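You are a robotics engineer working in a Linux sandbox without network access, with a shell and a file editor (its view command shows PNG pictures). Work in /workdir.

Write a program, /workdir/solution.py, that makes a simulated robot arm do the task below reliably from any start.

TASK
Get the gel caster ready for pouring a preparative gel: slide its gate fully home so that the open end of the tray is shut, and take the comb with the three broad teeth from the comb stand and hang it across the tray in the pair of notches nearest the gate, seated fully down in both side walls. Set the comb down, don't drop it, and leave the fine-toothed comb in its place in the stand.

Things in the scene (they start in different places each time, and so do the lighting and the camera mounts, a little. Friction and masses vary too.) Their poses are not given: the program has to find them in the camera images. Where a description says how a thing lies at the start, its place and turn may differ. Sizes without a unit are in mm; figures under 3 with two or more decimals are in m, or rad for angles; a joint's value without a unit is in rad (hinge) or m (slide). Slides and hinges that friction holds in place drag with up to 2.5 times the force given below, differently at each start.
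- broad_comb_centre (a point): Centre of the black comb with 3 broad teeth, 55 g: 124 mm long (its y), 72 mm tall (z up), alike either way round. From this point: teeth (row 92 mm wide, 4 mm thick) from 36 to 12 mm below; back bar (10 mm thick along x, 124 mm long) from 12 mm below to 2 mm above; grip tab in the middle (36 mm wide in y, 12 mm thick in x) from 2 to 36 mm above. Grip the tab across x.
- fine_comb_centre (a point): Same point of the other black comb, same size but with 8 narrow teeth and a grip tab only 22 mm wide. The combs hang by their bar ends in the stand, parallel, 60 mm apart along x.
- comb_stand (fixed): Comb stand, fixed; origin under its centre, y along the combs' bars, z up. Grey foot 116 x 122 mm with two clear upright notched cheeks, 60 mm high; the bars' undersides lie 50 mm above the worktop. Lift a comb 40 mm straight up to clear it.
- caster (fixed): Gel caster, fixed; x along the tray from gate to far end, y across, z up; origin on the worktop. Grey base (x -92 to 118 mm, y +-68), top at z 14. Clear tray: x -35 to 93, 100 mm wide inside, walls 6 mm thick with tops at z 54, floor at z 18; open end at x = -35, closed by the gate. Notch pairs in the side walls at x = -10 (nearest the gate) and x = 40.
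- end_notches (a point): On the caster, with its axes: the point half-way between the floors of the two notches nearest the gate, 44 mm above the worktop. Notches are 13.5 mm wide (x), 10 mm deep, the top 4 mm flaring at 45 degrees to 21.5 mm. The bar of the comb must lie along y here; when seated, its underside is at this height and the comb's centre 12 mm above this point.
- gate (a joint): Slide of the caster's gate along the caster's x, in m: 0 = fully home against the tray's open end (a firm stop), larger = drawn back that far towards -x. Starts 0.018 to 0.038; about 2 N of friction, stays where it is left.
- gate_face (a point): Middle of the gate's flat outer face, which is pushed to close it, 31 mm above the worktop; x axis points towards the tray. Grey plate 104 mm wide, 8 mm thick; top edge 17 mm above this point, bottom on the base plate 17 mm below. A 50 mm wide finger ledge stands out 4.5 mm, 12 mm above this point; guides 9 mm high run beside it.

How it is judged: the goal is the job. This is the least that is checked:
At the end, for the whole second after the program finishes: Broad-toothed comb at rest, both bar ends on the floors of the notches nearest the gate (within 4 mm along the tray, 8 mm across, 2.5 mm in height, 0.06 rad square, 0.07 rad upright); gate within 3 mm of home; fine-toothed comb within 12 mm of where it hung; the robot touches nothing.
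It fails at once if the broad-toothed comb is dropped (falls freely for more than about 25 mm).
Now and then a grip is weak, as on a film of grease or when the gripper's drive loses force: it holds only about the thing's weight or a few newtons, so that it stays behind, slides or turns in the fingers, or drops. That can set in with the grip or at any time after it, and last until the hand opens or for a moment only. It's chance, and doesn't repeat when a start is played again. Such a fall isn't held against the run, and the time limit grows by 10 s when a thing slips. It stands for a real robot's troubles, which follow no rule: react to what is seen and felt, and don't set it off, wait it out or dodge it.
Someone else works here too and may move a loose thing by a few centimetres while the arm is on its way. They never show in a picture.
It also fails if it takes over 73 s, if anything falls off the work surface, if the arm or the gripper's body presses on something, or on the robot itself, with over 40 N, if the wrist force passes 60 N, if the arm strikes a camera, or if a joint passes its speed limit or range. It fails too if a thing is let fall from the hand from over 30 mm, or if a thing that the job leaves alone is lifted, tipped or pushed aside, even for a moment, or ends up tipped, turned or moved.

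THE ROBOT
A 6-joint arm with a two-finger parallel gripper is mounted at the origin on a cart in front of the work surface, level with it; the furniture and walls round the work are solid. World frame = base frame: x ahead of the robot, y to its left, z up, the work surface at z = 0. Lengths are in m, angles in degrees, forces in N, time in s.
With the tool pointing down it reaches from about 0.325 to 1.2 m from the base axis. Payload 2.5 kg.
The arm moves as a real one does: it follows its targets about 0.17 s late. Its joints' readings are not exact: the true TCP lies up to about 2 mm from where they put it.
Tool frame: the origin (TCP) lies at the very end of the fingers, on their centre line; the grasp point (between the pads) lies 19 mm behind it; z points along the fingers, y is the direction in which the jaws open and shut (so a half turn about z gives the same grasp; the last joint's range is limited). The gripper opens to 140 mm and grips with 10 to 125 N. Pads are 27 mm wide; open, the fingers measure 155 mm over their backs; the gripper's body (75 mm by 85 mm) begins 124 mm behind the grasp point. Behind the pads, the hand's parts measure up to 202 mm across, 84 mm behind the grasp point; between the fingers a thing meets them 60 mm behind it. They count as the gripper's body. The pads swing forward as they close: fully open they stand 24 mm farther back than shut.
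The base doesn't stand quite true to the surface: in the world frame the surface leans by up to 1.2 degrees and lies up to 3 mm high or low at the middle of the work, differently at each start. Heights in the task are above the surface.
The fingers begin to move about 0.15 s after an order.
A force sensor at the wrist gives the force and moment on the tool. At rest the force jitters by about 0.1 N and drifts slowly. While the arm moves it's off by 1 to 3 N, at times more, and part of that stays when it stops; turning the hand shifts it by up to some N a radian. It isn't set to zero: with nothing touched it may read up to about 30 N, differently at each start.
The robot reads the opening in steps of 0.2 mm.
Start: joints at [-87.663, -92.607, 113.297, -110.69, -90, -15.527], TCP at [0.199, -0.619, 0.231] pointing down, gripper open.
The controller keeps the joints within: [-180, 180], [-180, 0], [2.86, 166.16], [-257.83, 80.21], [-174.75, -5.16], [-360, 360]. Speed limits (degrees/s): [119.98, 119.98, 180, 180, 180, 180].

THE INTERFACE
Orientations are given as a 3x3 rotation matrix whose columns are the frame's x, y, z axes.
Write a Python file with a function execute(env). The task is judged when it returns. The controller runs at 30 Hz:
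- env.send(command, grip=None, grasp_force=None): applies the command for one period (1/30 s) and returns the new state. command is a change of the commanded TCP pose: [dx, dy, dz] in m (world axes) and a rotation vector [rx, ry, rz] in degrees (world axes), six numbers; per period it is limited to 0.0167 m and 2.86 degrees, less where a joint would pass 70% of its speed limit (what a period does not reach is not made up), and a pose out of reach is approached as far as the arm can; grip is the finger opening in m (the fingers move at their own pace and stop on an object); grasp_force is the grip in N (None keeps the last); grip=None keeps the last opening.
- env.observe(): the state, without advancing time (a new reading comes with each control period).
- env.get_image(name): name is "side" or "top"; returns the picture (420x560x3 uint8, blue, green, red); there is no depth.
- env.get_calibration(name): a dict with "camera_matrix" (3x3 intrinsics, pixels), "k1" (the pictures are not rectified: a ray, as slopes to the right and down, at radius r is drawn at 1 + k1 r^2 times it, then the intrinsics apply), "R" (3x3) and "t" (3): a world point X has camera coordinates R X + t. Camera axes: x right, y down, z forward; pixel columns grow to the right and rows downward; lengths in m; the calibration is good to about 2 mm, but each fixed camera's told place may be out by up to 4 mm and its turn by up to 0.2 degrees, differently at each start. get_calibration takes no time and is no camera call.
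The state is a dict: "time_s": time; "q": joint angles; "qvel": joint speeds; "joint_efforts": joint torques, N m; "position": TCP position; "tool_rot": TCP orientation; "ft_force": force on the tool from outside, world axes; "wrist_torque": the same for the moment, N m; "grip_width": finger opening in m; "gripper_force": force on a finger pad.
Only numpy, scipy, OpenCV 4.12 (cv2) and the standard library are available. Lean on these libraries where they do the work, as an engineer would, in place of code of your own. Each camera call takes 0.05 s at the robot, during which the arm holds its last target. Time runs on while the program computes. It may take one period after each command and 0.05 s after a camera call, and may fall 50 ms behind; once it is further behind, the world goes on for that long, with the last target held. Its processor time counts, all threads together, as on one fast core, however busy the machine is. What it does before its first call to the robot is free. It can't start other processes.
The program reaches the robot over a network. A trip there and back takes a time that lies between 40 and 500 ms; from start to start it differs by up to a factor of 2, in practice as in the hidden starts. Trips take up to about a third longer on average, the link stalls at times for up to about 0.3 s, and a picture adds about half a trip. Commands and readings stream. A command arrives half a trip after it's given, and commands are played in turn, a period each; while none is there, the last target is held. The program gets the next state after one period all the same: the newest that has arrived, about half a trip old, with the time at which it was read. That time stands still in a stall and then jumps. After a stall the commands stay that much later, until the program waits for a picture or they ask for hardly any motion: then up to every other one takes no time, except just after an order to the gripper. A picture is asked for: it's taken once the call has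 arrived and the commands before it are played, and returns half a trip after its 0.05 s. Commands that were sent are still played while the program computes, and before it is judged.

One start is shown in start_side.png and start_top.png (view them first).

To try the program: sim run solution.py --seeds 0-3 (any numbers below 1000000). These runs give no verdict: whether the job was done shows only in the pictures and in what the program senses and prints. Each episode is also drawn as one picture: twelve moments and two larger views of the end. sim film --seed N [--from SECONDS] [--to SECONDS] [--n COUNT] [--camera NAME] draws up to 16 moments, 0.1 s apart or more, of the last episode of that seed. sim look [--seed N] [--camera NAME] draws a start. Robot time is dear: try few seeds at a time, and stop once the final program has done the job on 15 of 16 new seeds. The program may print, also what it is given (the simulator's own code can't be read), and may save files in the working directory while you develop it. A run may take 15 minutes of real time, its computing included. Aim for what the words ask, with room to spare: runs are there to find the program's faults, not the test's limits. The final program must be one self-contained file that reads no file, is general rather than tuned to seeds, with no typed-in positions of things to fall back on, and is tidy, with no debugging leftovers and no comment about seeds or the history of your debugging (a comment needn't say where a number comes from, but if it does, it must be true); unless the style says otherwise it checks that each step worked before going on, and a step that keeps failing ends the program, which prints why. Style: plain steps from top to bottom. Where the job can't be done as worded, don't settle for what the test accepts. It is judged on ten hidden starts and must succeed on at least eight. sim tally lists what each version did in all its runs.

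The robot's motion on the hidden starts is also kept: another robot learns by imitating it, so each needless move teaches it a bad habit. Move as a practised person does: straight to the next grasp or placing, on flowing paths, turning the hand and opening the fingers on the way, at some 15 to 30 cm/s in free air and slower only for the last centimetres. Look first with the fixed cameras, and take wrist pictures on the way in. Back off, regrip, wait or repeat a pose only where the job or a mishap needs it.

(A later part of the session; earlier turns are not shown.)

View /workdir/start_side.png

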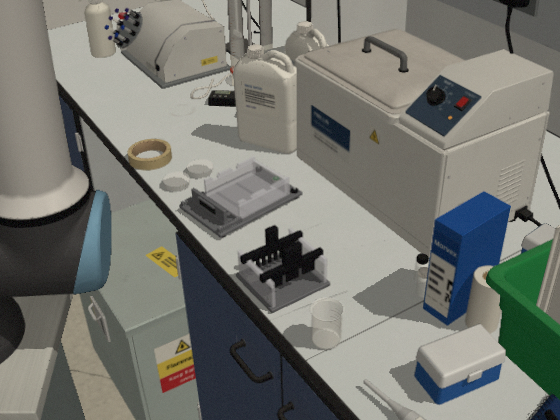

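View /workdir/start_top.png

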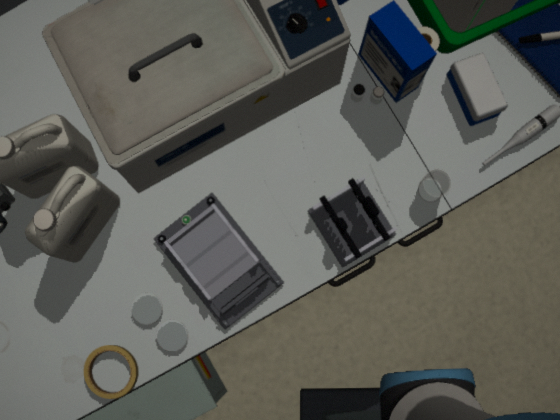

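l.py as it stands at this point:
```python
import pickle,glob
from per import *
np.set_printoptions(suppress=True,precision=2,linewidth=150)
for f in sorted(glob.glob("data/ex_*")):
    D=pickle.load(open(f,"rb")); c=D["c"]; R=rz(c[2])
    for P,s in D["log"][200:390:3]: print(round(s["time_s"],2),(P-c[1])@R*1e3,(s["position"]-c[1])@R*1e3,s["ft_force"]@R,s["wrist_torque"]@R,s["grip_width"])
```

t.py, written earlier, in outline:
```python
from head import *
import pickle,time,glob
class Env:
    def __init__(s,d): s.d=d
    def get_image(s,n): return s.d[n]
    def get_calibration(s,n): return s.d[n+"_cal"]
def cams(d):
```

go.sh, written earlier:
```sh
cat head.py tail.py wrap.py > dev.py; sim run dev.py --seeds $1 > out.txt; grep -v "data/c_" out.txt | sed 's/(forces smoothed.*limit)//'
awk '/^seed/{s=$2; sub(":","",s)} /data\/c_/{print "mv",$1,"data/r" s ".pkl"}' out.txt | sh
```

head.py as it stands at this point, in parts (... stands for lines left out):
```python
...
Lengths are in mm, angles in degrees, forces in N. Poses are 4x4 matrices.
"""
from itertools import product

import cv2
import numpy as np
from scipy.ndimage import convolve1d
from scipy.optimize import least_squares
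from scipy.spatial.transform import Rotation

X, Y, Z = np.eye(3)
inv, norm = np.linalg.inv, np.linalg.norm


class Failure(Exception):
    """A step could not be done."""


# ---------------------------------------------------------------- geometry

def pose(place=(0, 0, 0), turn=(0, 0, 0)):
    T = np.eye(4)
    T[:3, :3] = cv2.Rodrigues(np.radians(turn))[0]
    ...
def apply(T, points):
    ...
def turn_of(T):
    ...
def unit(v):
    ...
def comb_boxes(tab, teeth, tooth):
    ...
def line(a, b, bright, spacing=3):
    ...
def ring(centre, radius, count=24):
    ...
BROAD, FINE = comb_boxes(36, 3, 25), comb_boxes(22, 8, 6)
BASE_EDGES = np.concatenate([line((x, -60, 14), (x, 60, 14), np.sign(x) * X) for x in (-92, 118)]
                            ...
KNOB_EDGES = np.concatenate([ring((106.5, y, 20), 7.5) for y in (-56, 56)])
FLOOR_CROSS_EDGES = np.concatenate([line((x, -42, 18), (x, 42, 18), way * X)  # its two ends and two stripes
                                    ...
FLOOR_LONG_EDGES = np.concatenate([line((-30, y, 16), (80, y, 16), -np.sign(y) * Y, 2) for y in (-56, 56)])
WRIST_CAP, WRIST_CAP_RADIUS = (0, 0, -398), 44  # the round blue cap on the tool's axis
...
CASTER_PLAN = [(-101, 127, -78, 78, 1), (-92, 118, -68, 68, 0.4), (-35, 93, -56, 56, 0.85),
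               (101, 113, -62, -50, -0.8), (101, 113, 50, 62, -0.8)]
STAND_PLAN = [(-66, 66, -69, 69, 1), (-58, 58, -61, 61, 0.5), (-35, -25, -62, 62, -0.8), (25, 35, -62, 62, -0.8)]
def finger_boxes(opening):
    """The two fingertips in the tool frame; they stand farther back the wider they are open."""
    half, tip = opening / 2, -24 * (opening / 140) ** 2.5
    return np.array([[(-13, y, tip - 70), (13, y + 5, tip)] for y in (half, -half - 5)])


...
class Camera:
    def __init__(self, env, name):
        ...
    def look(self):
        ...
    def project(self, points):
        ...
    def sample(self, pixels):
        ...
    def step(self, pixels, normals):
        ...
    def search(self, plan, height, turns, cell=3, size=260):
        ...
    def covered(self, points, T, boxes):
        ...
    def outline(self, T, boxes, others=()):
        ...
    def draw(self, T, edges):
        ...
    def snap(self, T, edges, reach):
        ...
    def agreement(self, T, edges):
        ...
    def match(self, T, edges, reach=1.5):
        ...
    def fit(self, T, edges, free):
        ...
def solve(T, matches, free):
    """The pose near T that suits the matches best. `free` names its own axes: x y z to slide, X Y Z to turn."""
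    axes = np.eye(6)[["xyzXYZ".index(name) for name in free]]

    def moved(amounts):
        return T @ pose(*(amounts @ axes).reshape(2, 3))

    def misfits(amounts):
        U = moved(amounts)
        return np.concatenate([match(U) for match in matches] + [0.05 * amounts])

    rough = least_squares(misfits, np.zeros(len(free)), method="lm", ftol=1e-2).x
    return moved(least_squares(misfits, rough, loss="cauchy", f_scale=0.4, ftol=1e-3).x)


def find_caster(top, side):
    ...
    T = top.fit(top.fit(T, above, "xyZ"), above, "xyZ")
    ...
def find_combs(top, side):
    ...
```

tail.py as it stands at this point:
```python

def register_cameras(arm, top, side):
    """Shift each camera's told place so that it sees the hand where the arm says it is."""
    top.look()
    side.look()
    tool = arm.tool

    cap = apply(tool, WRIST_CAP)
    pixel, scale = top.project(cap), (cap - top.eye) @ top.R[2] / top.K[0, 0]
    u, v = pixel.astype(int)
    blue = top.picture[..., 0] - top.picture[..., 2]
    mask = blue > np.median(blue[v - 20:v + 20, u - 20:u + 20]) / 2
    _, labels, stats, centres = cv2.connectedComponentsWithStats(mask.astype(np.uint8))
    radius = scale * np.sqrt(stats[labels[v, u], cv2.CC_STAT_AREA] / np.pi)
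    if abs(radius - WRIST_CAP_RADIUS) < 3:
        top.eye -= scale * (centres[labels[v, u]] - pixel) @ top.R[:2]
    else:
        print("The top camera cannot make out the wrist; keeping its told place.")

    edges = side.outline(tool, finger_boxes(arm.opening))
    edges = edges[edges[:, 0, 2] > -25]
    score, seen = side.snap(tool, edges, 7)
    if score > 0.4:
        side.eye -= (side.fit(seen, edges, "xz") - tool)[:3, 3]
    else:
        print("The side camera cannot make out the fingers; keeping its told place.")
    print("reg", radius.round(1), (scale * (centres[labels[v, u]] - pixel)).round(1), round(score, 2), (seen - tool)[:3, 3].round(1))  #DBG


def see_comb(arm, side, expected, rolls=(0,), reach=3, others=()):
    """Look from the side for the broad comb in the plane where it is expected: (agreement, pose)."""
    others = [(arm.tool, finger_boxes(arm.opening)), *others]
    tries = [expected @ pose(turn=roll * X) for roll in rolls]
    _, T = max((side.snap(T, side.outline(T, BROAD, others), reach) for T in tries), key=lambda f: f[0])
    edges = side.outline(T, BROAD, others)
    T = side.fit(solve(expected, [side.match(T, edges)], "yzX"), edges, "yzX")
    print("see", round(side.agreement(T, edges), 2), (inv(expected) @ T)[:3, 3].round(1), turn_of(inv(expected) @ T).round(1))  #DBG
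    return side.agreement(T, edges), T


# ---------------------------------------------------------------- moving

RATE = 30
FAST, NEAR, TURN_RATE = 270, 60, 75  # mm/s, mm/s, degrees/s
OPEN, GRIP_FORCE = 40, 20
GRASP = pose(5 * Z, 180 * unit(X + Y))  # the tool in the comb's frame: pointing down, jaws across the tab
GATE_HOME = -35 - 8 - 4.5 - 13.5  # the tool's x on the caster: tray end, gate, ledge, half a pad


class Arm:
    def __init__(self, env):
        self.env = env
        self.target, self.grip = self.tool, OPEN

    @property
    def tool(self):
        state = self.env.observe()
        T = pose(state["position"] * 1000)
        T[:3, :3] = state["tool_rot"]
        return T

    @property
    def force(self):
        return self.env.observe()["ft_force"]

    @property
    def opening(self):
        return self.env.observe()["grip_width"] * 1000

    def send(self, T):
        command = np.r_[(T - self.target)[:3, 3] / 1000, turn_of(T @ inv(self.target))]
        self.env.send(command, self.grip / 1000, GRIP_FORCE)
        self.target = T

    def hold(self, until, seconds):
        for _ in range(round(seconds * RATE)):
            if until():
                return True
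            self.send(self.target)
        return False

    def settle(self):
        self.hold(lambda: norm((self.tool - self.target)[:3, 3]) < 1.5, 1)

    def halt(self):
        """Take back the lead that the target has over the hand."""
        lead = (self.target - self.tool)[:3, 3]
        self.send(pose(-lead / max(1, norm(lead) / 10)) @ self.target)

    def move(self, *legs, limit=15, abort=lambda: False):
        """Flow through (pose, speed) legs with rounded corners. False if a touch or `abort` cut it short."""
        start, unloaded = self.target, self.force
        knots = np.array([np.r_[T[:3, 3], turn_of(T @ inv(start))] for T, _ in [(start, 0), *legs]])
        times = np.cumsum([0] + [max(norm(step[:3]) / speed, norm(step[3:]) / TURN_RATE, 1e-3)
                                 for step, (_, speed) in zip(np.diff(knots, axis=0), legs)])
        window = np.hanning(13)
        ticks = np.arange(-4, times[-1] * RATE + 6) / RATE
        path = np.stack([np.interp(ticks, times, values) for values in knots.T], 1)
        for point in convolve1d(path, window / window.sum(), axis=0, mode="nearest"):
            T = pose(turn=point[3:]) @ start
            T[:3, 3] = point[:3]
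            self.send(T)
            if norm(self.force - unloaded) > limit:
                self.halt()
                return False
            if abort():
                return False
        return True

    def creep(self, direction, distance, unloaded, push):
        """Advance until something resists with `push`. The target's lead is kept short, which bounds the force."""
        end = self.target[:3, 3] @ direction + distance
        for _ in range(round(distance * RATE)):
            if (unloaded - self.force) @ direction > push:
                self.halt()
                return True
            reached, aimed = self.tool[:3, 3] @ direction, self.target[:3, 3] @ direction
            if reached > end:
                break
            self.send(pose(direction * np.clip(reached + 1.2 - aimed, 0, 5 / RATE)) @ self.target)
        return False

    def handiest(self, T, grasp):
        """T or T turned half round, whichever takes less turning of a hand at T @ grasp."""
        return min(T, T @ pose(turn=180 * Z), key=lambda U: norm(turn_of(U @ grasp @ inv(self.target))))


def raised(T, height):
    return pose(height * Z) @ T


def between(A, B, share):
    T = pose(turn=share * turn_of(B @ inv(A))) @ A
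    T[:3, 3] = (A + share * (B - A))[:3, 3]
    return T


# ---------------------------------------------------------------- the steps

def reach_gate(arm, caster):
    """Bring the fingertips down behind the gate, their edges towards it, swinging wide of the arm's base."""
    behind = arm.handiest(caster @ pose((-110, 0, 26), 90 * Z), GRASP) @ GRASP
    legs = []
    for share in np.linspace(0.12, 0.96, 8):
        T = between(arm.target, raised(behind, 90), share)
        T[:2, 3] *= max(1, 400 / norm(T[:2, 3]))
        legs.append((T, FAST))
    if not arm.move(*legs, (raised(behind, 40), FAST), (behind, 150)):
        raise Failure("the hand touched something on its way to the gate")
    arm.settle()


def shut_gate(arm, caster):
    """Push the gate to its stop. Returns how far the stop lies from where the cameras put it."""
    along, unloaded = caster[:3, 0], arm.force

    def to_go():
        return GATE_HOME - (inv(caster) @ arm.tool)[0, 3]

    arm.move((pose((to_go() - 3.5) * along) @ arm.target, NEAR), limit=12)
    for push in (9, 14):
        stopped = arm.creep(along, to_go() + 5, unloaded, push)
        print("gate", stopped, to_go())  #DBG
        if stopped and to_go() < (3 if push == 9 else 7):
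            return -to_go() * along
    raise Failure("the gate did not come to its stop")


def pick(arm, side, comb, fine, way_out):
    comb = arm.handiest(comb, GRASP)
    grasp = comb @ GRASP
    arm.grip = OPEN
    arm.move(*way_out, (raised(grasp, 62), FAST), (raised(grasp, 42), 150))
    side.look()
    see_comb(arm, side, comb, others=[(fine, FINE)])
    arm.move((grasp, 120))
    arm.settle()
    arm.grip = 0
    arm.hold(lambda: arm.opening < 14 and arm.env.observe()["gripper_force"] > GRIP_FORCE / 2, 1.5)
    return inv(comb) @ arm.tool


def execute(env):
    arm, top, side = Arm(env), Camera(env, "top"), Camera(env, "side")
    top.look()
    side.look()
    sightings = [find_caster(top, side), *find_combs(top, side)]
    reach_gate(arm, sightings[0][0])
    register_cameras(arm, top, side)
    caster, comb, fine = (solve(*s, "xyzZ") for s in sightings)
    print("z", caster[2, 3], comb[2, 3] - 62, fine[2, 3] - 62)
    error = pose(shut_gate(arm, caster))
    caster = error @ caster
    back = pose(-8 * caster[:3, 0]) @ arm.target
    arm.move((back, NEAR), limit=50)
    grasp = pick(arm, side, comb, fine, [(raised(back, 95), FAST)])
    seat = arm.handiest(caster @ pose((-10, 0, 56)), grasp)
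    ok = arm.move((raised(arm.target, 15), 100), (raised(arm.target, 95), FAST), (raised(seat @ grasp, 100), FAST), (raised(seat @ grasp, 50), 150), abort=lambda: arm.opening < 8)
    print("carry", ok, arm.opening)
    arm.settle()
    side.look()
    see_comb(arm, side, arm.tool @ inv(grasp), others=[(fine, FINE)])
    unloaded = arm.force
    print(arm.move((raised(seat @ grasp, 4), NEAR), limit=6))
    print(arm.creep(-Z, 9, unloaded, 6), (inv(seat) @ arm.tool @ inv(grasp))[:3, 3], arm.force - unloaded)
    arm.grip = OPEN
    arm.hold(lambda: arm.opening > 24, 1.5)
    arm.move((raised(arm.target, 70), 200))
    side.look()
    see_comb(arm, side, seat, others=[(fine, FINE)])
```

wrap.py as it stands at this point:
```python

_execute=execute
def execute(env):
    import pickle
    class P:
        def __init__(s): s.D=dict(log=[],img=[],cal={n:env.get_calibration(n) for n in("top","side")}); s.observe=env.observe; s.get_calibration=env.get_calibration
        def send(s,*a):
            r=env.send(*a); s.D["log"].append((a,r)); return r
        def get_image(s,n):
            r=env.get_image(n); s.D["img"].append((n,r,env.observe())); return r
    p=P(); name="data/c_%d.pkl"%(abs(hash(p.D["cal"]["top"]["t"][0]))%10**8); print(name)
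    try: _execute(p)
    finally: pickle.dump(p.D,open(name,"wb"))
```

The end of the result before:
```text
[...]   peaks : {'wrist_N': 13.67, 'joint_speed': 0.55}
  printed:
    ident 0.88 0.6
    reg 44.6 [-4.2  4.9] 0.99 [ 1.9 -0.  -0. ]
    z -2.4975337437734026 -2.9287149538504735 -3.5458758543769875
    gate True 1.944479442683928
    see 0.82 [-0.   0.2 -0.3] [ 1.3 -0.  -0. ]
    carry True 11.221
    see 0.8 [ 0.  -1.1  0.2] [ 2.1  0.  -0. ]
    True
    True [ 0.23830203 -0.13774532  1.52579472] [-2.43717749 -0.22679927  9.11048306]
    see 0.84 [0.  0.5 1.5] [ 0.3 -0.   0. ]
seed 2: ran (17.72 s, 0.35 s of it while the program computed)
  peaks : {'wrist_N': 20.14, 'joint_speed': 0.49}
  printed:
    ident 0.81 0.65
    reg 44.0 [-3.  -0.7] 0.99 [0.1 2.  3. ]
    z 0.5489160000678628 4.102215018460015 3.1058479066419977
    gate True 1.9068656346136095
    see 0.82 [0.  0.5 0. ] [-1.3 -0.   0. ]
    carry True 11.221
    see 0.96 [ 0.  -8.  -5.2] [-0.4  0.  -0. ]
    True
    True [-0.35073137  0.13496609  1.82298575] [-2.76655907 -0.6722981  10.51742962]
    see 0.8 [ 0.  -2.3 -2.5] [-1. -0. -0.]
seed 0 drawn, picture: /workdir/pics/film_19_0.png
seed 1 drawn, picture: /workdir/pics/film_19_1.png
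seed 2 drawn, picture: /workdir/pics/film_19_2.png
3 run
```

```bash
cd /workdir; cat > l.py <<'E'
import pickle,sys,numpy as np
np.set_printoptions(suppress=True,precision=1,linewidth=150)
D=pickle.load(open(f"data/r{sys.argv[1]}.pkl","rb"))
for a,s in D["log"][::int(sys.argv[4])]:
    if float(sys.argv[2])<s["time_s"]<float(sys.argv[3]): print(round(s["time_s"],2),s["position"]*1e3,s["ft_force"],round(s["grip_width"]*1e3,1),round(s["gripper_force"],1))
E
python3 l.py 0 10.5 15.5 2
cat > im.py <<'E'
from t import *
import sys
rows=[]
for n in sys.argv[1:]:
    D=pickle.load(open(f"data/r{n}.pkl","rb")); r=[]
    for name,im,s in D["img"][2:]:
        if name=="side":
            _,side=cams(dict(top=im,side=im,top_cal=D["cal"]["top"],side_cal=D["cal"]["side"])); r.append(show(side,[],np.r_[s["position"][:2]*1e3,65],(110,110),4))
    rows.append(np.hstack((r+[r[0]*0]*4)[:4] if len(r)<4 else r[-4:]))
cv2.imwrite("pics/t.png",np.vstack(rows))
E
python3 im.py 0 1 2
```

View /workdir/pics/t.png

```text
10.51 [514.5 361.5  71.4] [  5.6   5.2 -12.6] 40.1 0.0
10.58 [514.5 361.5  71.2] [  5.5   5.2 -12.7] 40.1 0.0
10.65 [514.5 361.5  71.2] [  5.6   5.3 -12.6] 34.1 0.0
10.72 [514.5 361.5  71.2] [  5.6   5.3 -12.6] 17.6 0.0
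10.78 [514.3 362.1  71.2] [  3.9  12.9 -13.7] 11.4 19.3
10.85 [514.4 362.1  71.2] [  4.1  12.4 -13.7] 11.4 19.2
10.92 [514.4 362.1  71.2] [  4.3  12.3 -13.7] 11.4 19.2
10.98 [514.3 362.1  71.3] [  4.9  12.5 -15.3] 11.4 19.2
11.05 [514.2 362.   71.8] [  4.4  12.2 -15.9] 11.4 19.2
11.12 [514.  361.9  73.5] [  3.3  11.1 -16.6] 11.4 19.2
11.18 [513.9 361.9  77.4] [  3.2  11.4 -15.9] 11.2 18.8
11.24 [514.  361.5  83.4] [  5.5   5.6 -14.8] 11.2 20.5
11.32 [514.2 361.4  95.1] [  4.8   4.4 -14.5] 11.2 20.5
11.38 [514.5 361.4 108.7] [  5.3   4.6 -14.4] 11.2 20.5
11.45 [514.8 361.1 124.1] [  5.5   4.9 -14.8] 11.2 20.5
11.52 [515.4 359.3 138.9] [  5.1   5.8 -13.6] 11.2 20.5
11.58 [516.3 354.9 150.6] [  4.7   6.8 -12.2] 11.2 20.5
11.65 [517.7 347.2 158.3] [  5.9   5.8 -10.8] 11.2 20.5
11.72 [519.4 336.7 162.3] [  5.    4.2 -12. ] 11.2 20.5
11.78 [521.4 324.6 164.1] [  5.5   3.7 -12.6] 11.2 20.5
11.85 [523.6 311.6 164.7] [  4.6   3.8 -12.3] 11.2 20.5
11.92 [525.8 298.3 164.9] [  6.6   4.  -12.3] 11.2 20.5
11.97 [527.9 286.4 164.9] [  5.8   3.5 -13.8] 11.2 20.5
12.05 [530.6 271.1 164.8] [  5.1   4.6 -14.8] 11.2 20.5
12.12 [532.6 259.1 164.6] [  5.9   0.  -13.2] 11.2 20.5
12.18 [533.4 254.1 164.5] [  5.3   2.8 -13.1] 11.2 20.5
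12.25 [533.7 252.3 164.5] [  4.8   4.1 -13.4] 11.2 20.5
12.48 [533.8 251.1 164.4] [  4.6   4.1 -13.3] 11.2 20.5
12.56 [533.8 251.1 164.5] [  4.7   4.1 -13.5] 11.2 20.5
12.62 [533.8 251.1 164.4] [  4.7   4.  -13.3] 11.2 20.5
12.69 [533.8 250.9 164.3] [  4.5   4.  -13.3] 11.2 20.5
12.76 [533.9 250.4 163.9] [  4.5   4.2 -13. ] 11.2 20.5
12.82 [534.1 249.4 163. ] [  4.4   4.  -13.4] 11.2 20.5
12.89 [534.5 247.4 161.4] [  4.3   3.9 -13.3] 11.2 20.5
12.96 [534.9 245.  159.4] [  4.7   3.8 -12.7] 11.2 20.5
13.03 [535.3 242.2 157.2] [  4.9   3.1 -13.4] 11.2 20.5
13.09 [535.8 239.3 154.8] [  4.9   4.1 -13.4] 11.2 20.5
13.16 [536.3 236.3 152.3] [  4.9   3.8 -13. ] 11.2 20.5
13.22 [536.8 233.6 150.1] [  4.3   3.6 -13. ] 11.2 20.5
13.29 [537.4 230.2 147.3] [  4.7   3.7 -14. ] 11.2 20.5
13.36 [537.9 227.2 144.8] [  5.    3.6 -13.7] 11.2 20.5
13.43 [538.5 224.1 142.3] [  4.7   4.4 -12.8] 11.2 20.5
13.49 [539.  221.  139.8] [  3.7   4.  -13.6] 11.2 20.5
13.56 [539.5 218.  137.3] [  4.1   3.9 -13.6] 11.2 20.5
13.62 [540.1 214.9 134.7] [  3.6   3.8 -14. ] 11.2 20.5
13.69 [540.6 211.8 132.2] [  4.3   4.1 -13.5] 11.2 20.5
13.76 [541.2 208.8 129.7] [  4.3   3.5 -13.3] 11.2 20.5
13.82 [541.6 206.1 127.5] [  3.6   3.1 -13.5] 11.2 20.5
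13.89 [542.2 202.6 124.7] [  4.    3.3 -13.6] 11.2 20.5
13.96 [542.7 199.6 122.2] [  2.9   3.4 -12.5] 11.2 20.5
14.03 [543.3 196.5 119.7] [  3.3   3.2 -13.4] 11.2 20.5
14.09 [543.8 193.4 117.2] [  3.3   3.9 -12.7] 11.2 20.5
14.16 [544.4 190.4 114.7] [  3.9   4.4 -13.2] 11.2 20.5
14.22 [544.9 187.3 112.1] [  4.3   3.9 -13.6] 11.2 20.5
14.29 [545.4 184.3 109.6] [  4.1   3.9 -13. ] 11.2 20.5
14.36 [545.9 181.2 107.1] [  3.8   3.4 -13.5] 11.2 20.5
14.43 [546.5 178.1 104.6] [  3.6   3.6 -13.8] 11.2 20.5
14.48 [546.9 175.4 102.4] [  3.6   3.9 -13.1] 11.2 20.5
14.56 [547.5 172.   99.6] [  4.1   3.5 -13.5] 11.2 20.5
14.62 [548.  168.9  97.1] [  3.6   3.2 -13.5] 11.2 20.5
14.68 [548.5 166.3  94.9] [  3.6   3.6 -13.2] 11.2 20.5
14.76 [549.1 162.8  92.1] [  3.5   3.6 -13.1] 11.2 20.5
14.82 [549.7 159.7  89.5] [  2.9   3.8 -13.2] 11.2 20.5
14.89 [550.2 156.7  87. ] [ 2.5  2.8 -8.8] 11.2 21.2
14.96 [551.4 153.7  85.1] [ 3.7  4.  -1.4] 11.2 22.3
15.03 [552.4 150.6  83. ] [ 4.7  3.1 -0.8] 11.2 22.6
15.09 [552.9 148.3  81.3] [ 5.4  0.7 -0.3] 11.2 23.0
15.15 [552.4 149.5  82. ] [  2.8   3.8 -13.4] 11.2 21.5
15.22 [551.6 151.6  83.3] [  3.5   4.  -13.2] 11.2 21.5
15.29 [551.6 152.7  84.3] [  3.4   3.9 -12.7] 25.2 0.0
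15.36 [551.5 153.2  84.8] [  3.6   3.4 -12.8] 39.2 0.0
15.43 [551.5 153.5  85. ] [  3.6   3.5 -12.6] 40.1 0.0
15.49 [551.4 153.6  85.1] [  3.3   3.4 -12.8] 40.1 0.0
```

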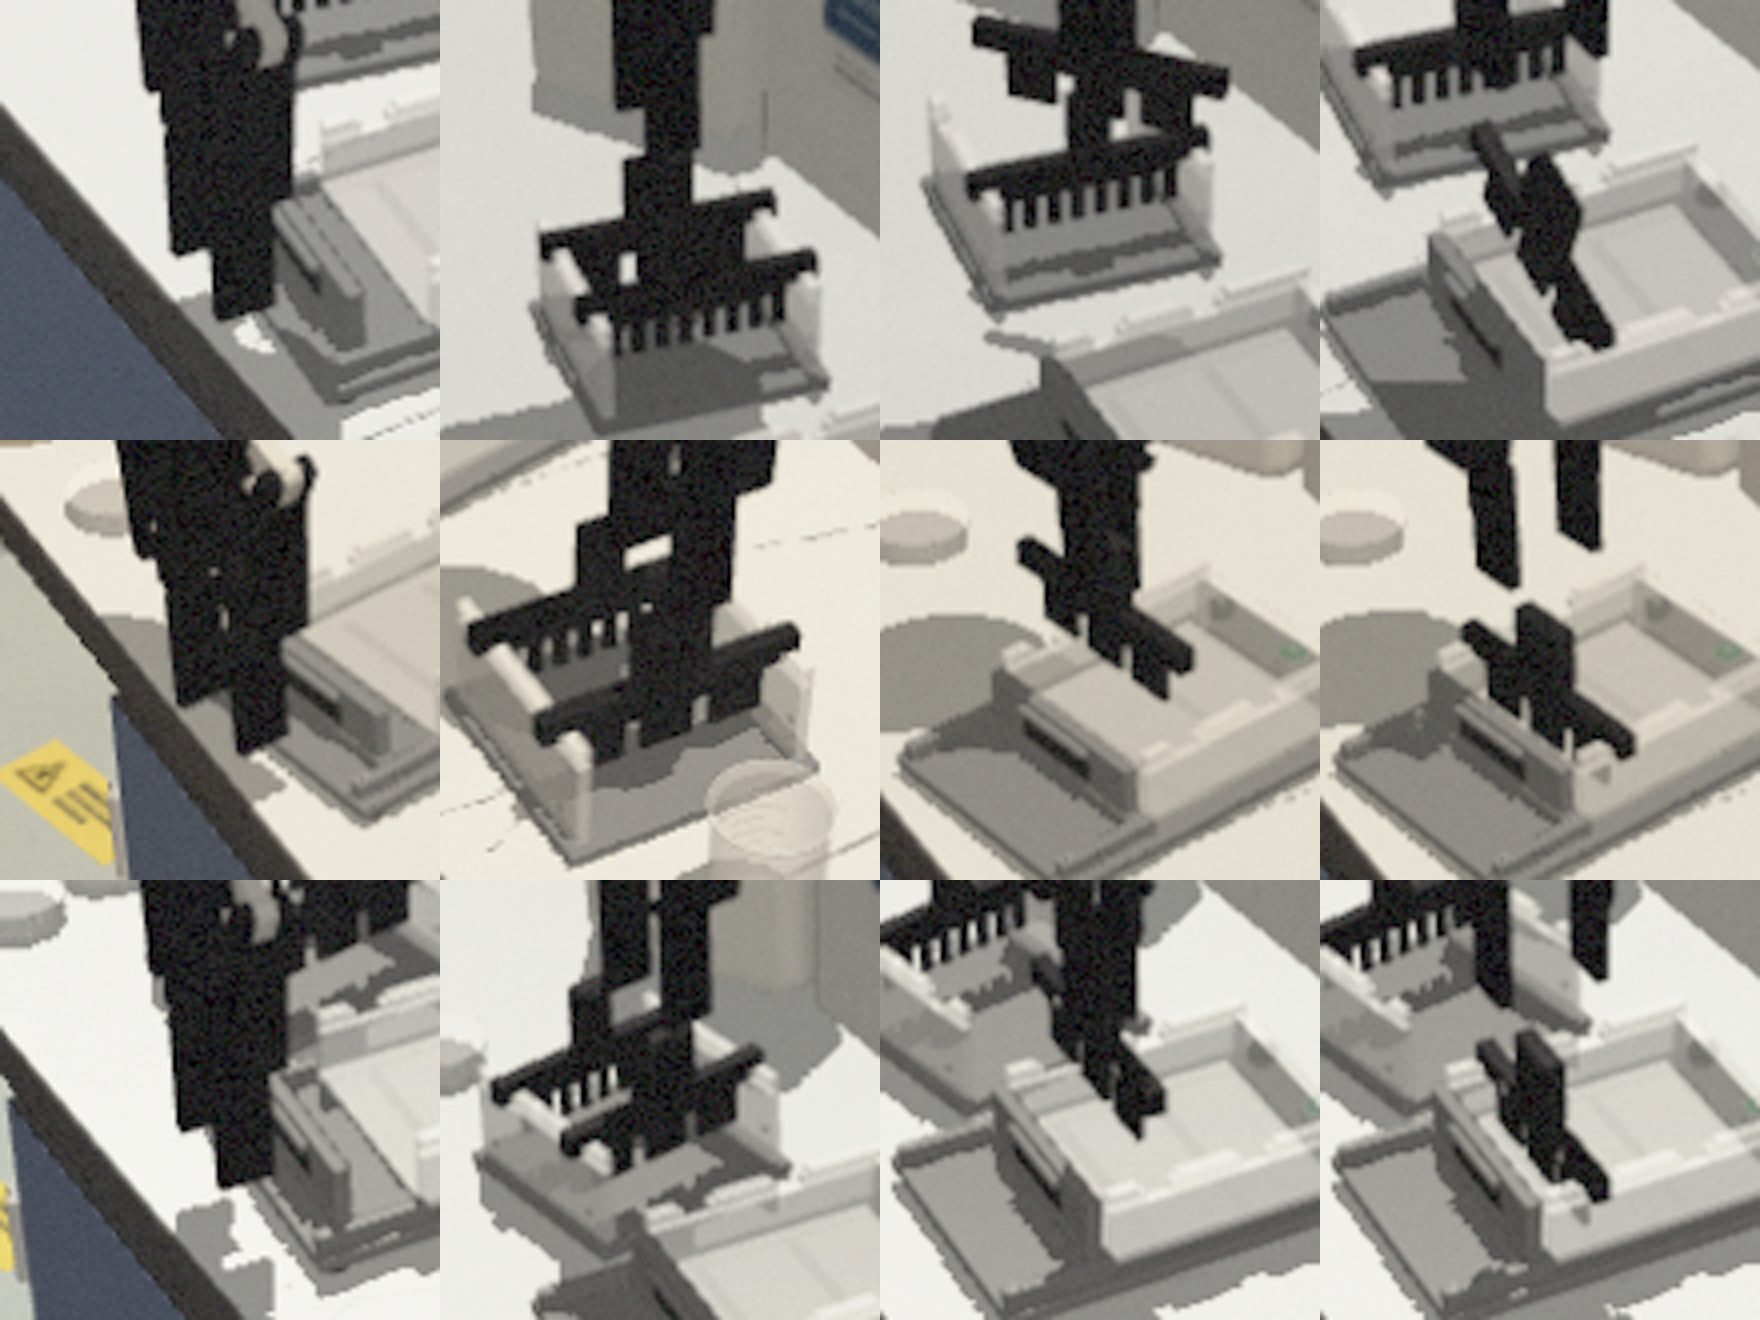

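```bash
cd /workdir; cat > t3.py <<'E'
from t import *
GRASP = pose(5 * Z, 180 * unit(X + Y))
def tool(s):
    T=np.eye(4);T[:3,:3]=s["tool_rot"];T[:3,3]=s["position"]*1e3; return T
ims=[]
def meas(cal,im,s,kind):
    _,side=cams(dict(top=im,side=im,top_cal=cal["top"],side_cal=cal["side"])); T=tool(s); fb=finger_boxes(s["grip_width"]*1e3)
    if kind=="f": E=side.outline(T,fb); E=E[E[:,0,2]>-25]; U=T
    else: U=T@inv(GRASP); E=side.outline(U,BROAD,[(T,fb)])
    W=side.snap(U,E,7)[1]
    for r in(2.5,1.5):
        m=side.match(W,E,r); q=least_squares(lambda x:m(pose(x@side.R[:2])@W),[0.,0],loss="cauchy",f_scale=.4); W=pose(q.x@side.R[:2])@W
    n=side.draw(W,E)[1]
    print(kind,((W-U)[:3,3]@side.R.T)[:2],"L/R/B",np.array([np.median(q.fun[k]) for k in(n[:,0]<-.9,n[:,0]>.9,n[:,1]>.5)]),np.abs(s["qvel"]).max().round(1))
    ims.append(show(side,[(W,E)],T[:3,3]+10*Z,*([(40,40),9] if kind=="f" else [(72,72),5])))
for n in range(3):
    D=pickle.load(open(f"data/r{n}.pkl","rb")); S=[i for i in D["img"] if i[0]=="side"]; print(n)
    for k,kind in((1,"f"),(3,"c"),(4,"f")): meas(D["cal"],S[k][1],S[k][2],kind)
for f in sorted(glob.glob("data/ex_*")):
    D=pickle.load(open(f,"rb")); print(f)
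    for k in(0,1,4): meas(D["cal"],D["shots"][k][2],D["shots"][k][0],"f")
cv2.imwrite("pics/t.png",np.vstack([np.hstack(ims[i::3]) for i in range(3)]))
E
python3 t3.py
```

View /workdir/pics/t.png

```text
0
f [-1.58 -0.95] L/R/B [-0.24 -0.45  0.07] 0.1
c [-1.61 -1.08] L/R/B [0.69 0.31 0.26] 2.2
f [-1.09  2.17] L/R/B [-0.07 -0.42 -0.04] 4.2
1
f [2.5  1.05] L/R/B [-0.34 -0.36  0.02] 0.1
c [2.23 0.48] L/R/B [0.08 0.82 0.24] 0.3
f [2.5  3.84] L/R/B [-0.19 -0.16  0.01] 5.0
2
f [ 0.73 -3.32] L/R/B [-0.25 -0.3   0.04] 0.2
c [-2.57 -3.21] L/R/B [0.32 0.31 0.14] 0.2
f [-0.16 -0.8 ] L/R/B [-0.22 -0.38 -0.02] 4.5
data/ex_451.pkl
f [2.02 2.69] L/R/B [-0.25 -0.44 -0.03] 0.1
f [2.14 2.59] L/R/B [-0.23 -0.42  0.18] 0.1
f [1.   2.61] L/R/B [-0.26 -0.79 -0.05] 0.1
data/ex_567.pkl
f [-1.62 -0.95] L/R/B [-0.08 -0.12  0.03] 0.1
f [-1.54 -1.16] L/R/B [-0.36 -0.39  0.09] 0.1
f [-3.05 -1.04] L/R/B [-0.05  0.   -0.09] 0.1
```

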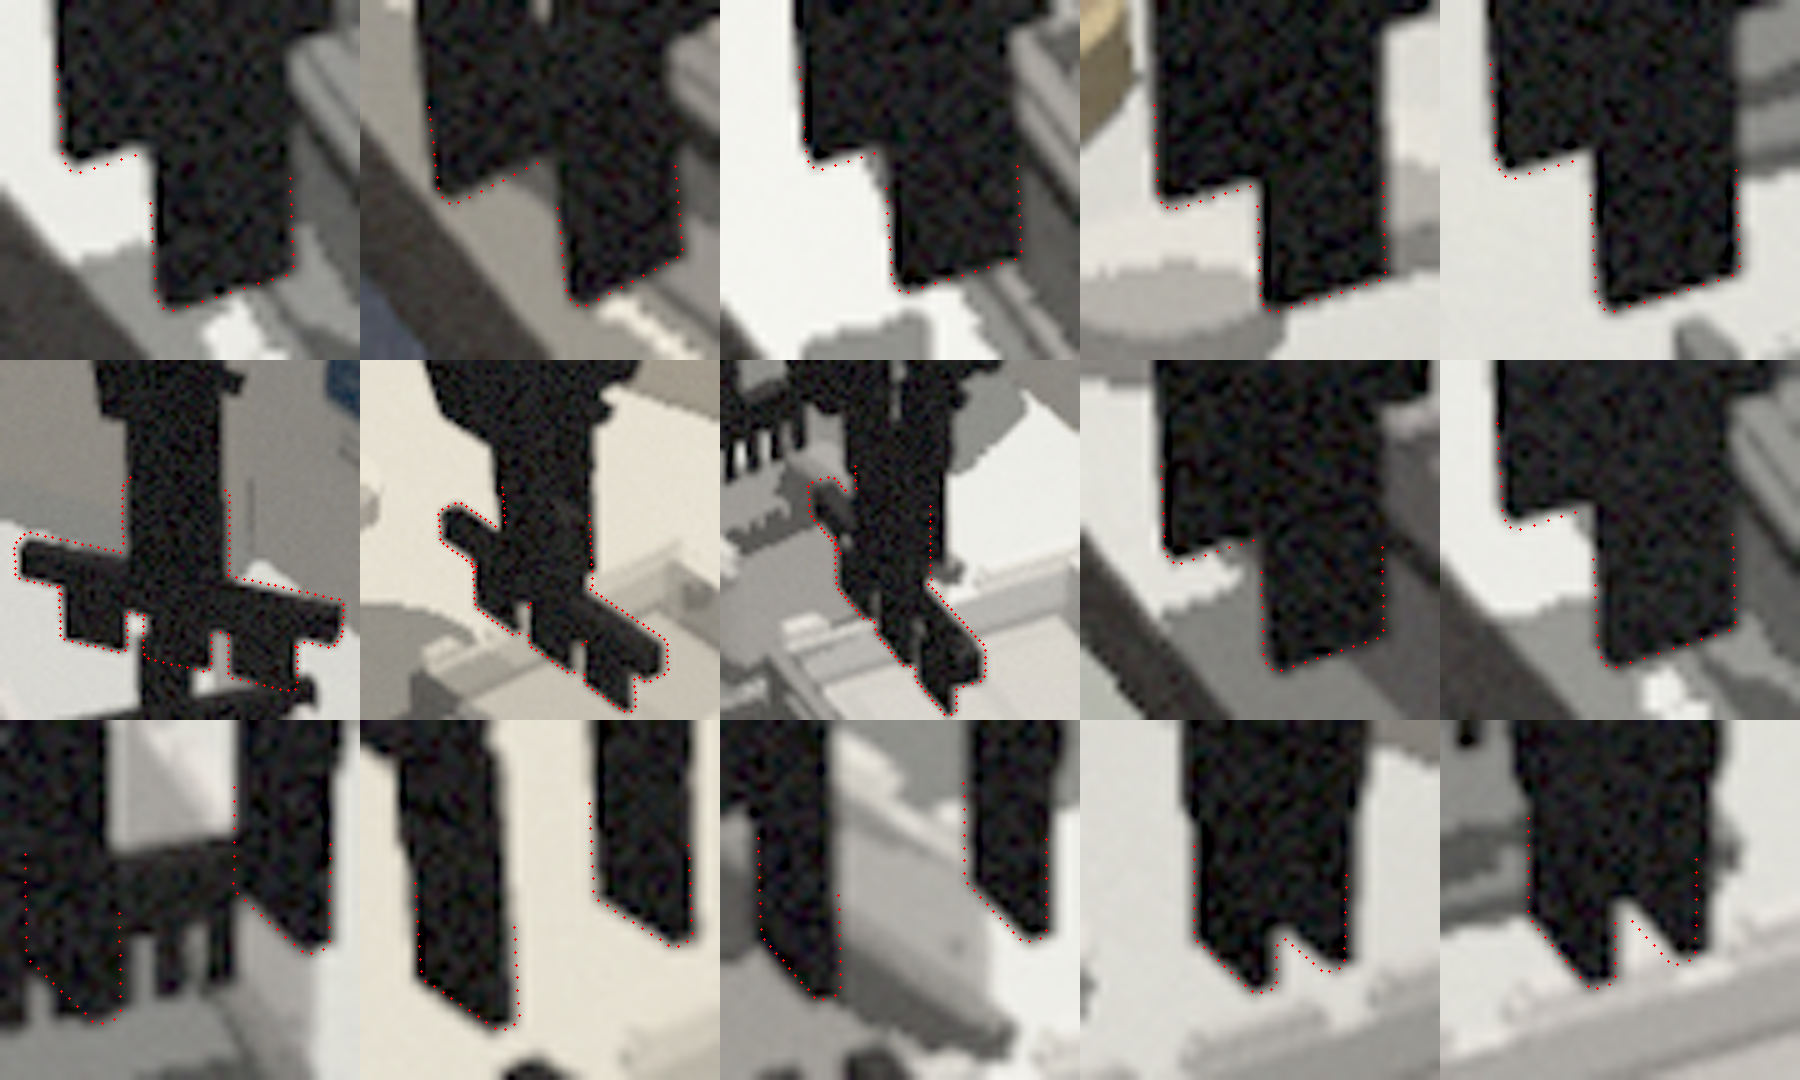

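```bash
cd /workdir; python3 - <<'E'
s=open("head.py").read()
s=s.replace("[(-13, y, tip - 70), (13, y + 5, tip)] for y in (half, -half - 5)","[(-13.5, y, tip - 70), (13.5, y + 6, tip)] for y in (half, -half - 6)")
s=s.replace("f_scale=0.4","f_scale=0.6").replace("import least_squares","import differential_evolution, least_squares")
s=s.replace('''    """A step could not be done."""
''','''    """The job cannot go on."""


class Mishap(Exception):
    """The comb is out of the hand and not where it should be: it has to be looked for."""
''')
open("head.py","w").write(s)
s=open("tail.py").read()
a=s.index("def see_comb"); b=s.index("# ------")
s=s[:a]+'''def see_comb(arm, side, expected, fine, rolls=(0,), reach=3):
    """The broad comb in the side picture, near where it is expected: (agreement, pose relative to that)."""
    others = [(arm.tool, finger_boxes(arm.opening)), (fine, FINE)]
    tries = [expected @ pose(20 * Z, roll * X) @ pose(-20 * Z) for roll in rolls]
    _, seen, T = max(((*side.snap(T, side.outline(T, BROAD, others), reach), T) for T in tries), key=lambda f: f[0])
    edges = side.outline(seen, BROAD, others)
    T = side.fit(solve(T, [side.match(seen, edges)], "xzX"), edges, "xzX")
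    print("see", round(side.agreement(T, edges), 2), (inv(expected) @ T)[:3, 3].round(1), turn_of(inv(expected) @ T)[0].round(1))  #DBG
    return side.agreement(T, edges), inv(expected) @ T


def find_stray_comb(*a):
    raise Failure("stray")


'''+s[b:]
s=s.replace('''        self.target, self.grip = self.tool, OPEN
''','''        self.target, self.grip, self.bias = self.tool, OPEN, 0
        self.tare()
''')
s=s.replace('''    def force(self):
        return self.env.observe()["ft_force"]
''','''    def load(self):
        """Force and moment (N m) at the wrist since the last tare."""
        state = self.env.observe()
        return np.array([state["ft_force"], state["wrist_torque"]]) - self.bias
''')
s=s.replace('''    def send(self, T):''','''    def tare(self):
        self.bias = self.bias + self.load

    def empty(self):
        return self.opening < 8

    def send(self, T):''')
s=s.replace("start, unloaded = self.target, self.force","start = self.target").replace("norm(self.force - unloaded)","norm(self.load[0])").replace("distance, unloaded, push","distance, push").replace("(unloaded - self.force) @","-self.load[0] @")
a=s.index("def shut_gate")
s=s[:a]+'''def shut_gate(arm, caster):
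    """Push the gate to its stop. Returns the caster's pose, corrected by where the stop was felt."""
    along = caster[:3, 0]

    def to_go():
        return GATE_HOME - (inv(caster) @ arm.tool)[0, 3]

    arm.tare()
    arm.move((pose((to_go() - 3.5) * along) @ arm.target, NEAR), limit=12)
    for push, tolerance in ((9, 2.5), (14, 6)):
        if arm.creep(along, to_go() + 6, push) and to_go() < tolerance:
            print("gate", push, round(to_go(), 1))  #DBG
            return pose(-to_go() * along) @ caster
    raise Failure("the gate did not come to its stop")


def pick(arm, side, comb, fine, way_out):
    """Grip the comb's tab. Returns the tool's pose in the comb's frame."""
    comb = arm.handiest(comb, GRASP)
    over = comb @ pose(42 * Z) @ GRASP
    if not arm.move(*way_out, (raised(over, 130 - over[2, 3]), FAST), (over, 150), limit=35):
        raise Failure("the hand touched something on its way to the comb")
    side.look()
    if see_comb(arm, side, comb, fine)[0] < 0.45:
        raise Mishap("the comb has been moved")
    arm.tare()
    if not arm.move((comb @ GRASP, 100), limit=8):
        raise Mishap("the fingers met something beside the tab")
    arm.settle()
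    arm.grip = 0
    arm.hold(lambda: arm.opening < 14 and arm.env.observe()["gripper_force"] > GRIP_FORCE / 2, 1.2)
    print("grip", (arm.load[0] @ comb[:3, :3]).round(1), arm.opening, arm.env.observe()["gripper_force"])  #DBG
    if not 8 < arm.opening < 15:
        raise Mishap("the fingers did not close on the tab")
    return GRASP


def carry(arm, seat, grasp):
    start = arm.target
    arrived = arm.move((raised(start, 12), 100), (raised(start, 160 - start[2, 3]), FAST),
                       (raised(seat @ grasp, 100), FAST), (raised(seat @ grasp, 52), 150), limit=35, abort=arm.empty)
    if arm.empty():
        raise Mishap("the comb slipped out of the fingers")
    if not arrived:
        raise Failure("the comb caught on something on its way")


def check_grasp(arm, side, grasp, fine):
    """Look at the comb in the hand. Returns the grasp, corrected if the comb has slid or turned."""
    arm.settle()
    side.look()
    if arm.empty():
        raise Mishap("the comb slipped out of the fingers")
    score, slip = see_comb(arm, side, arm.tool @ inv(grasp), fine)
    if score < 0.7:
        score, slip = see_comb(arm, side, arm.tool @ inv(grasp), fine, range(-40, 41, 5), 12)
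    if score > 0.45 and (abs(slip[2, 3]) > 3 or abs(turn_of(slip)[0]) > 4):
        slip[0, 3] = 0
        return inv(slip) @ grasp
    return grasp


def lower_into_notches(arm, side, seat, grasp, fine):
    """Lower the comb until the notch floors bear it; if it lands on anything higher, step away from that."""
    for _ in range(5):
        held, grasp = grasp, check_grasp(arm, side, grasp, fine)
        if grasp is not held:
            print("The comb has shifted in the fingers; allowing for it.")
            arm.move((raised(seat @ grasp, 48), NEAR))
            arm.settle()
        arm.tare()
        if arm.move((raised(seat @ grasp, 4), NEAR), limit=6, abort=arm.empty):
            arm.creep(-Z, 9, 6)
        if arm.empty():
            raise Mishap("the comb slipped out of the fingers")
        height = (inv(seat) @ arm.tool @ inv(grasp))[2, 3]
        force, moment = arm.load @ seat[:3, :3]
        print("seat", round(height, 1), force.round(1), moment.round(2))  #DBG
        if height < 4:
            return seat
        if height > 20:  # the teeth are on a side wall: the moment about their tips tells which
            seat = seat @ pose(-3.5 * np.sign(moment[0] - SENSOR_TO_TEETH * force[1]) * Y)
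        else:  # the bar is on a flare, which pushes it towards the notch
            seat = seat @ pose(2 * np.sign(force[0]) * X)
        arm.move((raised(seat @ grasp, 46), 120), limit=45)
    raise Failure("the comb does not go down into the notches")


def release(arm, side, seat, fine):
    arm.grip = OPEN
    if not arm.hold(lambda: arm.opening > 22, 2):
        raise Failure("the fingers do not open")
    arm.move((arm.target @ pose(-70 * Z), 200))
    side.look()
    score, error = see_comb(arm, side, seat, fine)
    if score < 0.5 or abs(error[0, 3]) > 5 or abs(error[2, 3]) > 4 or abs(turn_of(error)[0]) > 3.5:
        raise Mishap("the comb does not look seated")


def stand_clear(arm, things):
    """Open the hand and take it out of both cameras' view of the things."""
    arm.grip = OPEN
    arm.hold(lambda: arm.opening > 22, 1)
    up = raised(arm.target, 170 - arm.target[2, 3])
    bearing = min(np.degrees(np.arctan2(T[1, 3], T[0, 3])) for T in things) - 24
    aside = up.copy()
    aside[:3, 3] = apply(pose(turn=bearing * Z), (390, 0, 200))
    if not arm.move((up, 150), (aside, FAST), limit=30):
        raise Failure("the hand touched something while standing clear")
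    arm.settle()


def prepare_caster(env):
    arm, top, side = Arm(env), Camera(env, "top"), Camera(env, "side")
    top.look()
    side.look()
    first_pictures = top.grey, side.grey
    sightings = [find_caster(top, side), *find_combs(top, side)]

    reach_gate(arm, sightings[0][0])
    register_cameras(arm, top, side)
    caster, comb, fine = (solve(*sighting, "xyzZ") for sighting in sightings)
    print("z", np.round([caster[2, 3], comb[2, 3] - 62, fine[2, 3] - 62], 1), "x top/side", [(inv(caster) @ solve(caster, [m], f))[0, 3].round(1) for m, f in zip(sightings[0][1], ("xy", "xz"))])  #DBG
    caster = shut_gate(arm, caster)
    off_gate = pose(-10 * caster[:3, 0]) @ arm.target
    way_out = [(off_gate, NEAR), (raised(off_gate, 95), FAST)]

    for _ in range(3):
        seat = caster @ SEAT
        try:
            grasp = pick(arm, side, comb, fine, way_out)
            seat = arm.handiest(seat, grasp)
            print("flip", round(seat[:3, 0] @ caster[:3, 0]))  #DBG
            carry(arm, seat, grasp)
            seat = lower_into_notches(arm, side, seat, grasp, fine)
            release(arm, side, seat, fine)
            return
        except Mishap as mishap:
            print(f"Looking again: {mishap}.")
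        stand_clear(arm, (caster, fine))
        top.look()
        side.look()
        comb, way_out = find_stray_comb(top, side, first_pictures), []
    raise Failure("the comb is still not seated after three tries")


def execute(env):
    cv2.setNumThreads(1)
    try:
        prepare_caster(env)
        print("The gate is home and the broad comb is seated.")
    except Failure as failure:
        print(f"Stopped: {failure}.")
'''
s=s.replace("GATE_HOME = ","SEAT = pose((-10, 0, 56))  # the seated comb on the caster\nSENSOR_TO_TEETH = 0.39  # m\nGATE_HOME = ")
open("tail.py","w").write(s)
s=open("wrap.py").read()
s=s.replace("    try: _execute(p)\n",'''    try:
        _execute(p); t=env.observe()["time_s"]
        arm,top,side=Arm(env),Camera(env,"top"),Camera(env,"side")
        for c,i in((top,0),(side,1)): c.grey=cv2.cvtColor(p.D["img"][i][1].astype(np.float32),cv2.COLOR_BGR2GRAY)
        import io,contextlib
        with contextlib.redirect_stdout(io.StringIO()): C=find_caster(top,side)[0]; F=find_combs(top,side)[1][0]
        stand_clear(arm,(C,F)); top.look(); side.look(); p.D["end"]=(top.picture,side.picture,C)
        S=C@pose((-10,0,56)); E=top.outline(S,BROAD); B=top.fit(top.snap(S,E,3)[1],E,"xyZ"); E2=top.outline(F,FINE)
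        print("END t",round(t,1),"comb",top.agreement(B,E).round(2),(inv(S)@B)[:2,3].round(1),turn_of(inv(S)@B)[2].round(1),"fine",(inv(F)@top.fit(F,E2,"xyZ"))[:2,3].round(1))
''')
open("wrap.py","w").write(s)
E
sh go.sh 0-7
```

```text
seed 0: ran (21.36 s, 0.68 s of it while the program computed)
  peaks : {'wrist_N': 19.05, 'joint_speed': 0.38}
  printed:
    ident 0.89 0.63
    reg 44.0 [-2.3 -0.8] 1.0 [-1.7  1.   1.4]
    z [1.  3.3 4.4] x top/side [np.float64(0.7), np.float64(-1.8)]
    gate 9 0.7
    see 0.84 [ 2.2 -0.  -1.1] -0.1
    grip [13.9  0.7  2.4] 11.679 16.953946388555927
    flip 1
    see 0.92 [ 0. -0.  0.] 1.0
    seat 0.1 [-2.8 -1.3  7.3] [-0.05  0.92  0.11]
    see 0.84 [ 0.2  0.  -3.7] 1.6
    The gate is home and the broad comb is seated.
    END t 16.8 comb 0.97 [-1.4 -4.5] -0.0 fine [-0.1  0. ]
seed 1: ran (21.78 s, 0.72 s of it while the program computed)
  peaks : {'wrist_N': 14.36, 'joint_speed': 0.55}
  printed:
    ident 0.88 0.6
    reg 44.6 [-4.3  4.9] 0.99 [ 1.9 -0.  -0. ]
    z [-2.9 -3.6 -4. ] x top/side [np.float64(0.2), np.float64(-1.7)]
    gate 9 1.9
    see 0.81 [ 0.7  0.  -0.9] 1.0
    grip [ 0.5 -0.2  1.7] 11.221 22.163296043872833
    flip 1
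    see 0.84 [ 0.5  0.  -0.3] 1.8
    seat 1.4 [-1.3  0.8  6.2] [ 0.27  0.53 -0.01]
    see 0.87 [0.7 0.  0.5] 1.1
    The gate is home and the broad comb is seated.
    END t 16.8 comb 0.97 [ 0.5 -1.8] -0.3 fine [-0.1 -0.1]
seed 2: ran (20.79 s, 0.67 s of it while the program computed)
  peaks : {'wrist_N': 19.64, 'joint_speed': 0.49}
  printed:
    ident 0.81 0.66
    reg 44.0 [-3.1 -0.6] 0.99 [0.1 2.  3. ]
    z [0.  3.3 2.5] x top/side [np.float64(0.6), np.float64(-2.9)]
    gate 9 1.9
    see 0.82 [ 0.9  0.  -0.6] -1.1
    grip [7.5 0.6 2.3] 11.679 13.590158969163895
    flip -1
    see 0.92 [ 3.2 -0.   0.3] -0.5
    seat 1.4 [ 3.9 -1.1 11.7] [-0.49 -1.46  0.01]
    see 0.8 [ 0.9 -0.  -0.6] -1.7
    The gate is home and the broad comb is seated.
    END t 16.1 comb 0.96 [-0.5  0.3] -0.1 fine [ 0.1 -4.3]
seed 3: ran (23.12 s, 0.74 s of it while the program computed)
  peaks : {'wrist_N': 21.28, 'joint_speed': 0.36}
  printed:
    ident 0.84 0.68
    reg 44.6 [1.6 2.6] 0.97 [ 2.  -1.1 -1.5]
    z [-2.7 -4.  -1. ] x top/side [np.float64(0.7), np.float64(-3.2)]
    gate 9 1.6
    see 0.8 [ 0.5 -0.  -0.5] -0.7
    grip [0.1 0.  0.7] 11.221 22.410830855369568
    flip -1
    see 0.85 [ 0.2 -0.  -0.7] -1.7
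    seat -0.9 [ 1.6 -1.9  8.4] [-0.32 -0.59 -0.08]
    see 0.76 [-1.8 -0.  -4.9] -0.5
    Looking again: the comb does not look seated.
    Stopped: stray.
    END t 20.2 comb 0.96 [-0.8 -3.1] -0.5 fine [-0.2 -0.1]
seed 4: ran (22.35 s, 0.69 s of it while the program computed)
  peaks : {'wrist_N': 14.37, 'joint_speed': 0.38}
  printed:
    ident 0.87 0.62
    reg 43.3 [-2.1  6.3] 0.97 [-1.7  0.  -0. ]
    z [2.9 4.7 3.5] x top/side [np.float64(0.2), np.float64(-1.3)]
    gate 9 -0.2
    see 0.87 [-1.1 -0.   1.1] 0.6
    grip [ 6.5 -0.2 -0.2] 10.992 23.371978104114532
    flip 1
    see 0.92 [ 0.7  0.  -2.8] 0.8
    seat 1.9 [-0.9  1.4  7.2] [ 0.17  0.24 -0.04]
    see 0.89 [-0.1 -0.  -2.1] -0.2
    The gate is home and the broad comb is seated.
    END t 17.7 comb 0.98 [-0.4 -3.5] -0.1 fine [ 0.1 -3.2]
seed 5: ran (23.43 s, 0.6 s of it while the program computed)
  peaks : {'wrist_N': 20.07, 'joint_speed': 0.36}
  printed:
    ident 0.85 0.68
    reg 43.9 [-0.7  3.2] 1.0 [-3.8  2.2  3.3]
    z [ 2.1 -2.8 -3.1] x top/side [np.float64(0.4), np.float64(-2.6)]
    gate 9 1.6
    see 0.81 [ 1.8  0.  -1.3] -1.0
    grip [0.3 0.1 2.6] 11.221 22.544485330581665
    flip -1
    see 0.96 [0.  0.  0.5] -1.4
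    seat -2.6 [1.8 0.4 8.3] [-0.17 -0.62  0.01]
    see 0.85 [-1.7  0.  -4.7] -1.7
    Looking again: the comb does not look seated.
    Stopped: stray.
    END t 20.6 comb 0.97 [-0.4 -3.1] -0.5 fine [-0.1 -0.3]
seed 6: ran (22.63 s, 0.68 s of it while the program computed)
  peaks : {'wrist_N': 15.93, 'joint_speed': 0.36}
  printed:
    ident 0.83 0.61
    reg 43.3 [0.1 0.5] 1.0 [3.5 1.9 2.8]
    z [0.5 2.4 1.3] x top/side [np.float64(0.7), np.float64(-2.8)]
    gate 9 0.6
    see 0.93 [ 1.4  0.  -1.2] 0.3
    grip [1.3 0.6 2. ] 11.221 22.379913926124573
    flip 1
    see 0.91 [-0.6  0.  -3.2] 0.2
    The comb has shifted in the fingers; allowing for it.
    seat 0.5 [-2.  -0.4  7.3] [0.24 0.62 0.05]
    see 0.8 [-0.8 -0.   0.1] 0.8
    The gate is home and the broad comb is seated.
    END t 18.0 comb 0.93 [-0.3 -2.1] -0.1 fine [-0.   0.1]
seed 7: ran (22.5 s, 0.64 s of it while the program computed)
  peaks : {'wrist_N': 26.73, 'joint_speed': 0.49}
  printed:
    ident 0.8 0.57
    reg 44.1 [-0.8  2.3] 0.94 [-3.8  1.   1.4]
    z [ 3.  -1.  -1.4] x top/side [np.float64(0.4), np.float64(-5.4)]
    gate 14 3.9
    see 0.76 [ 2.3 -0.  -2. ] -0.5
    grip [0.3 0.6 1.9] 11.221 21.965928375720978
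    flip 1
    see 0.94 [-1.   0.   0.9] -0.6
    seat -1.4 [-2.5 -1.8  7.8] [-0.16  0.94  0.13]
    see 0.81 [-0.4 -0.  -4. ] 0.6
    Looking again: the comb does not look seated.
    Stopped: stray.
    END t 19.6 comb 0.95 [-1.7 -1.2] -0.1 fine [-0.   0.1]
seed 0 drawn, picture: /workdir/pics/film_27_0.png
seed 1 drawn, picture: /workdir/pics/film_27_1.png
seed 2 drawn, picture: /workdir/pics/film_27_2.png
seed 3 drawn, picture: /workdir/pics/film_27_3.png
seed 4 drawn, picture: /workdir/pics/film_27_4.png
seed 5 drawn, picture: /workdir/pics/film_27_5.png
seed 6 drawn, picture: /workdir/pics/film_27_6.png
seed 7 drawn, picture: /workdir/pics/film_27_7.png
8 run
```

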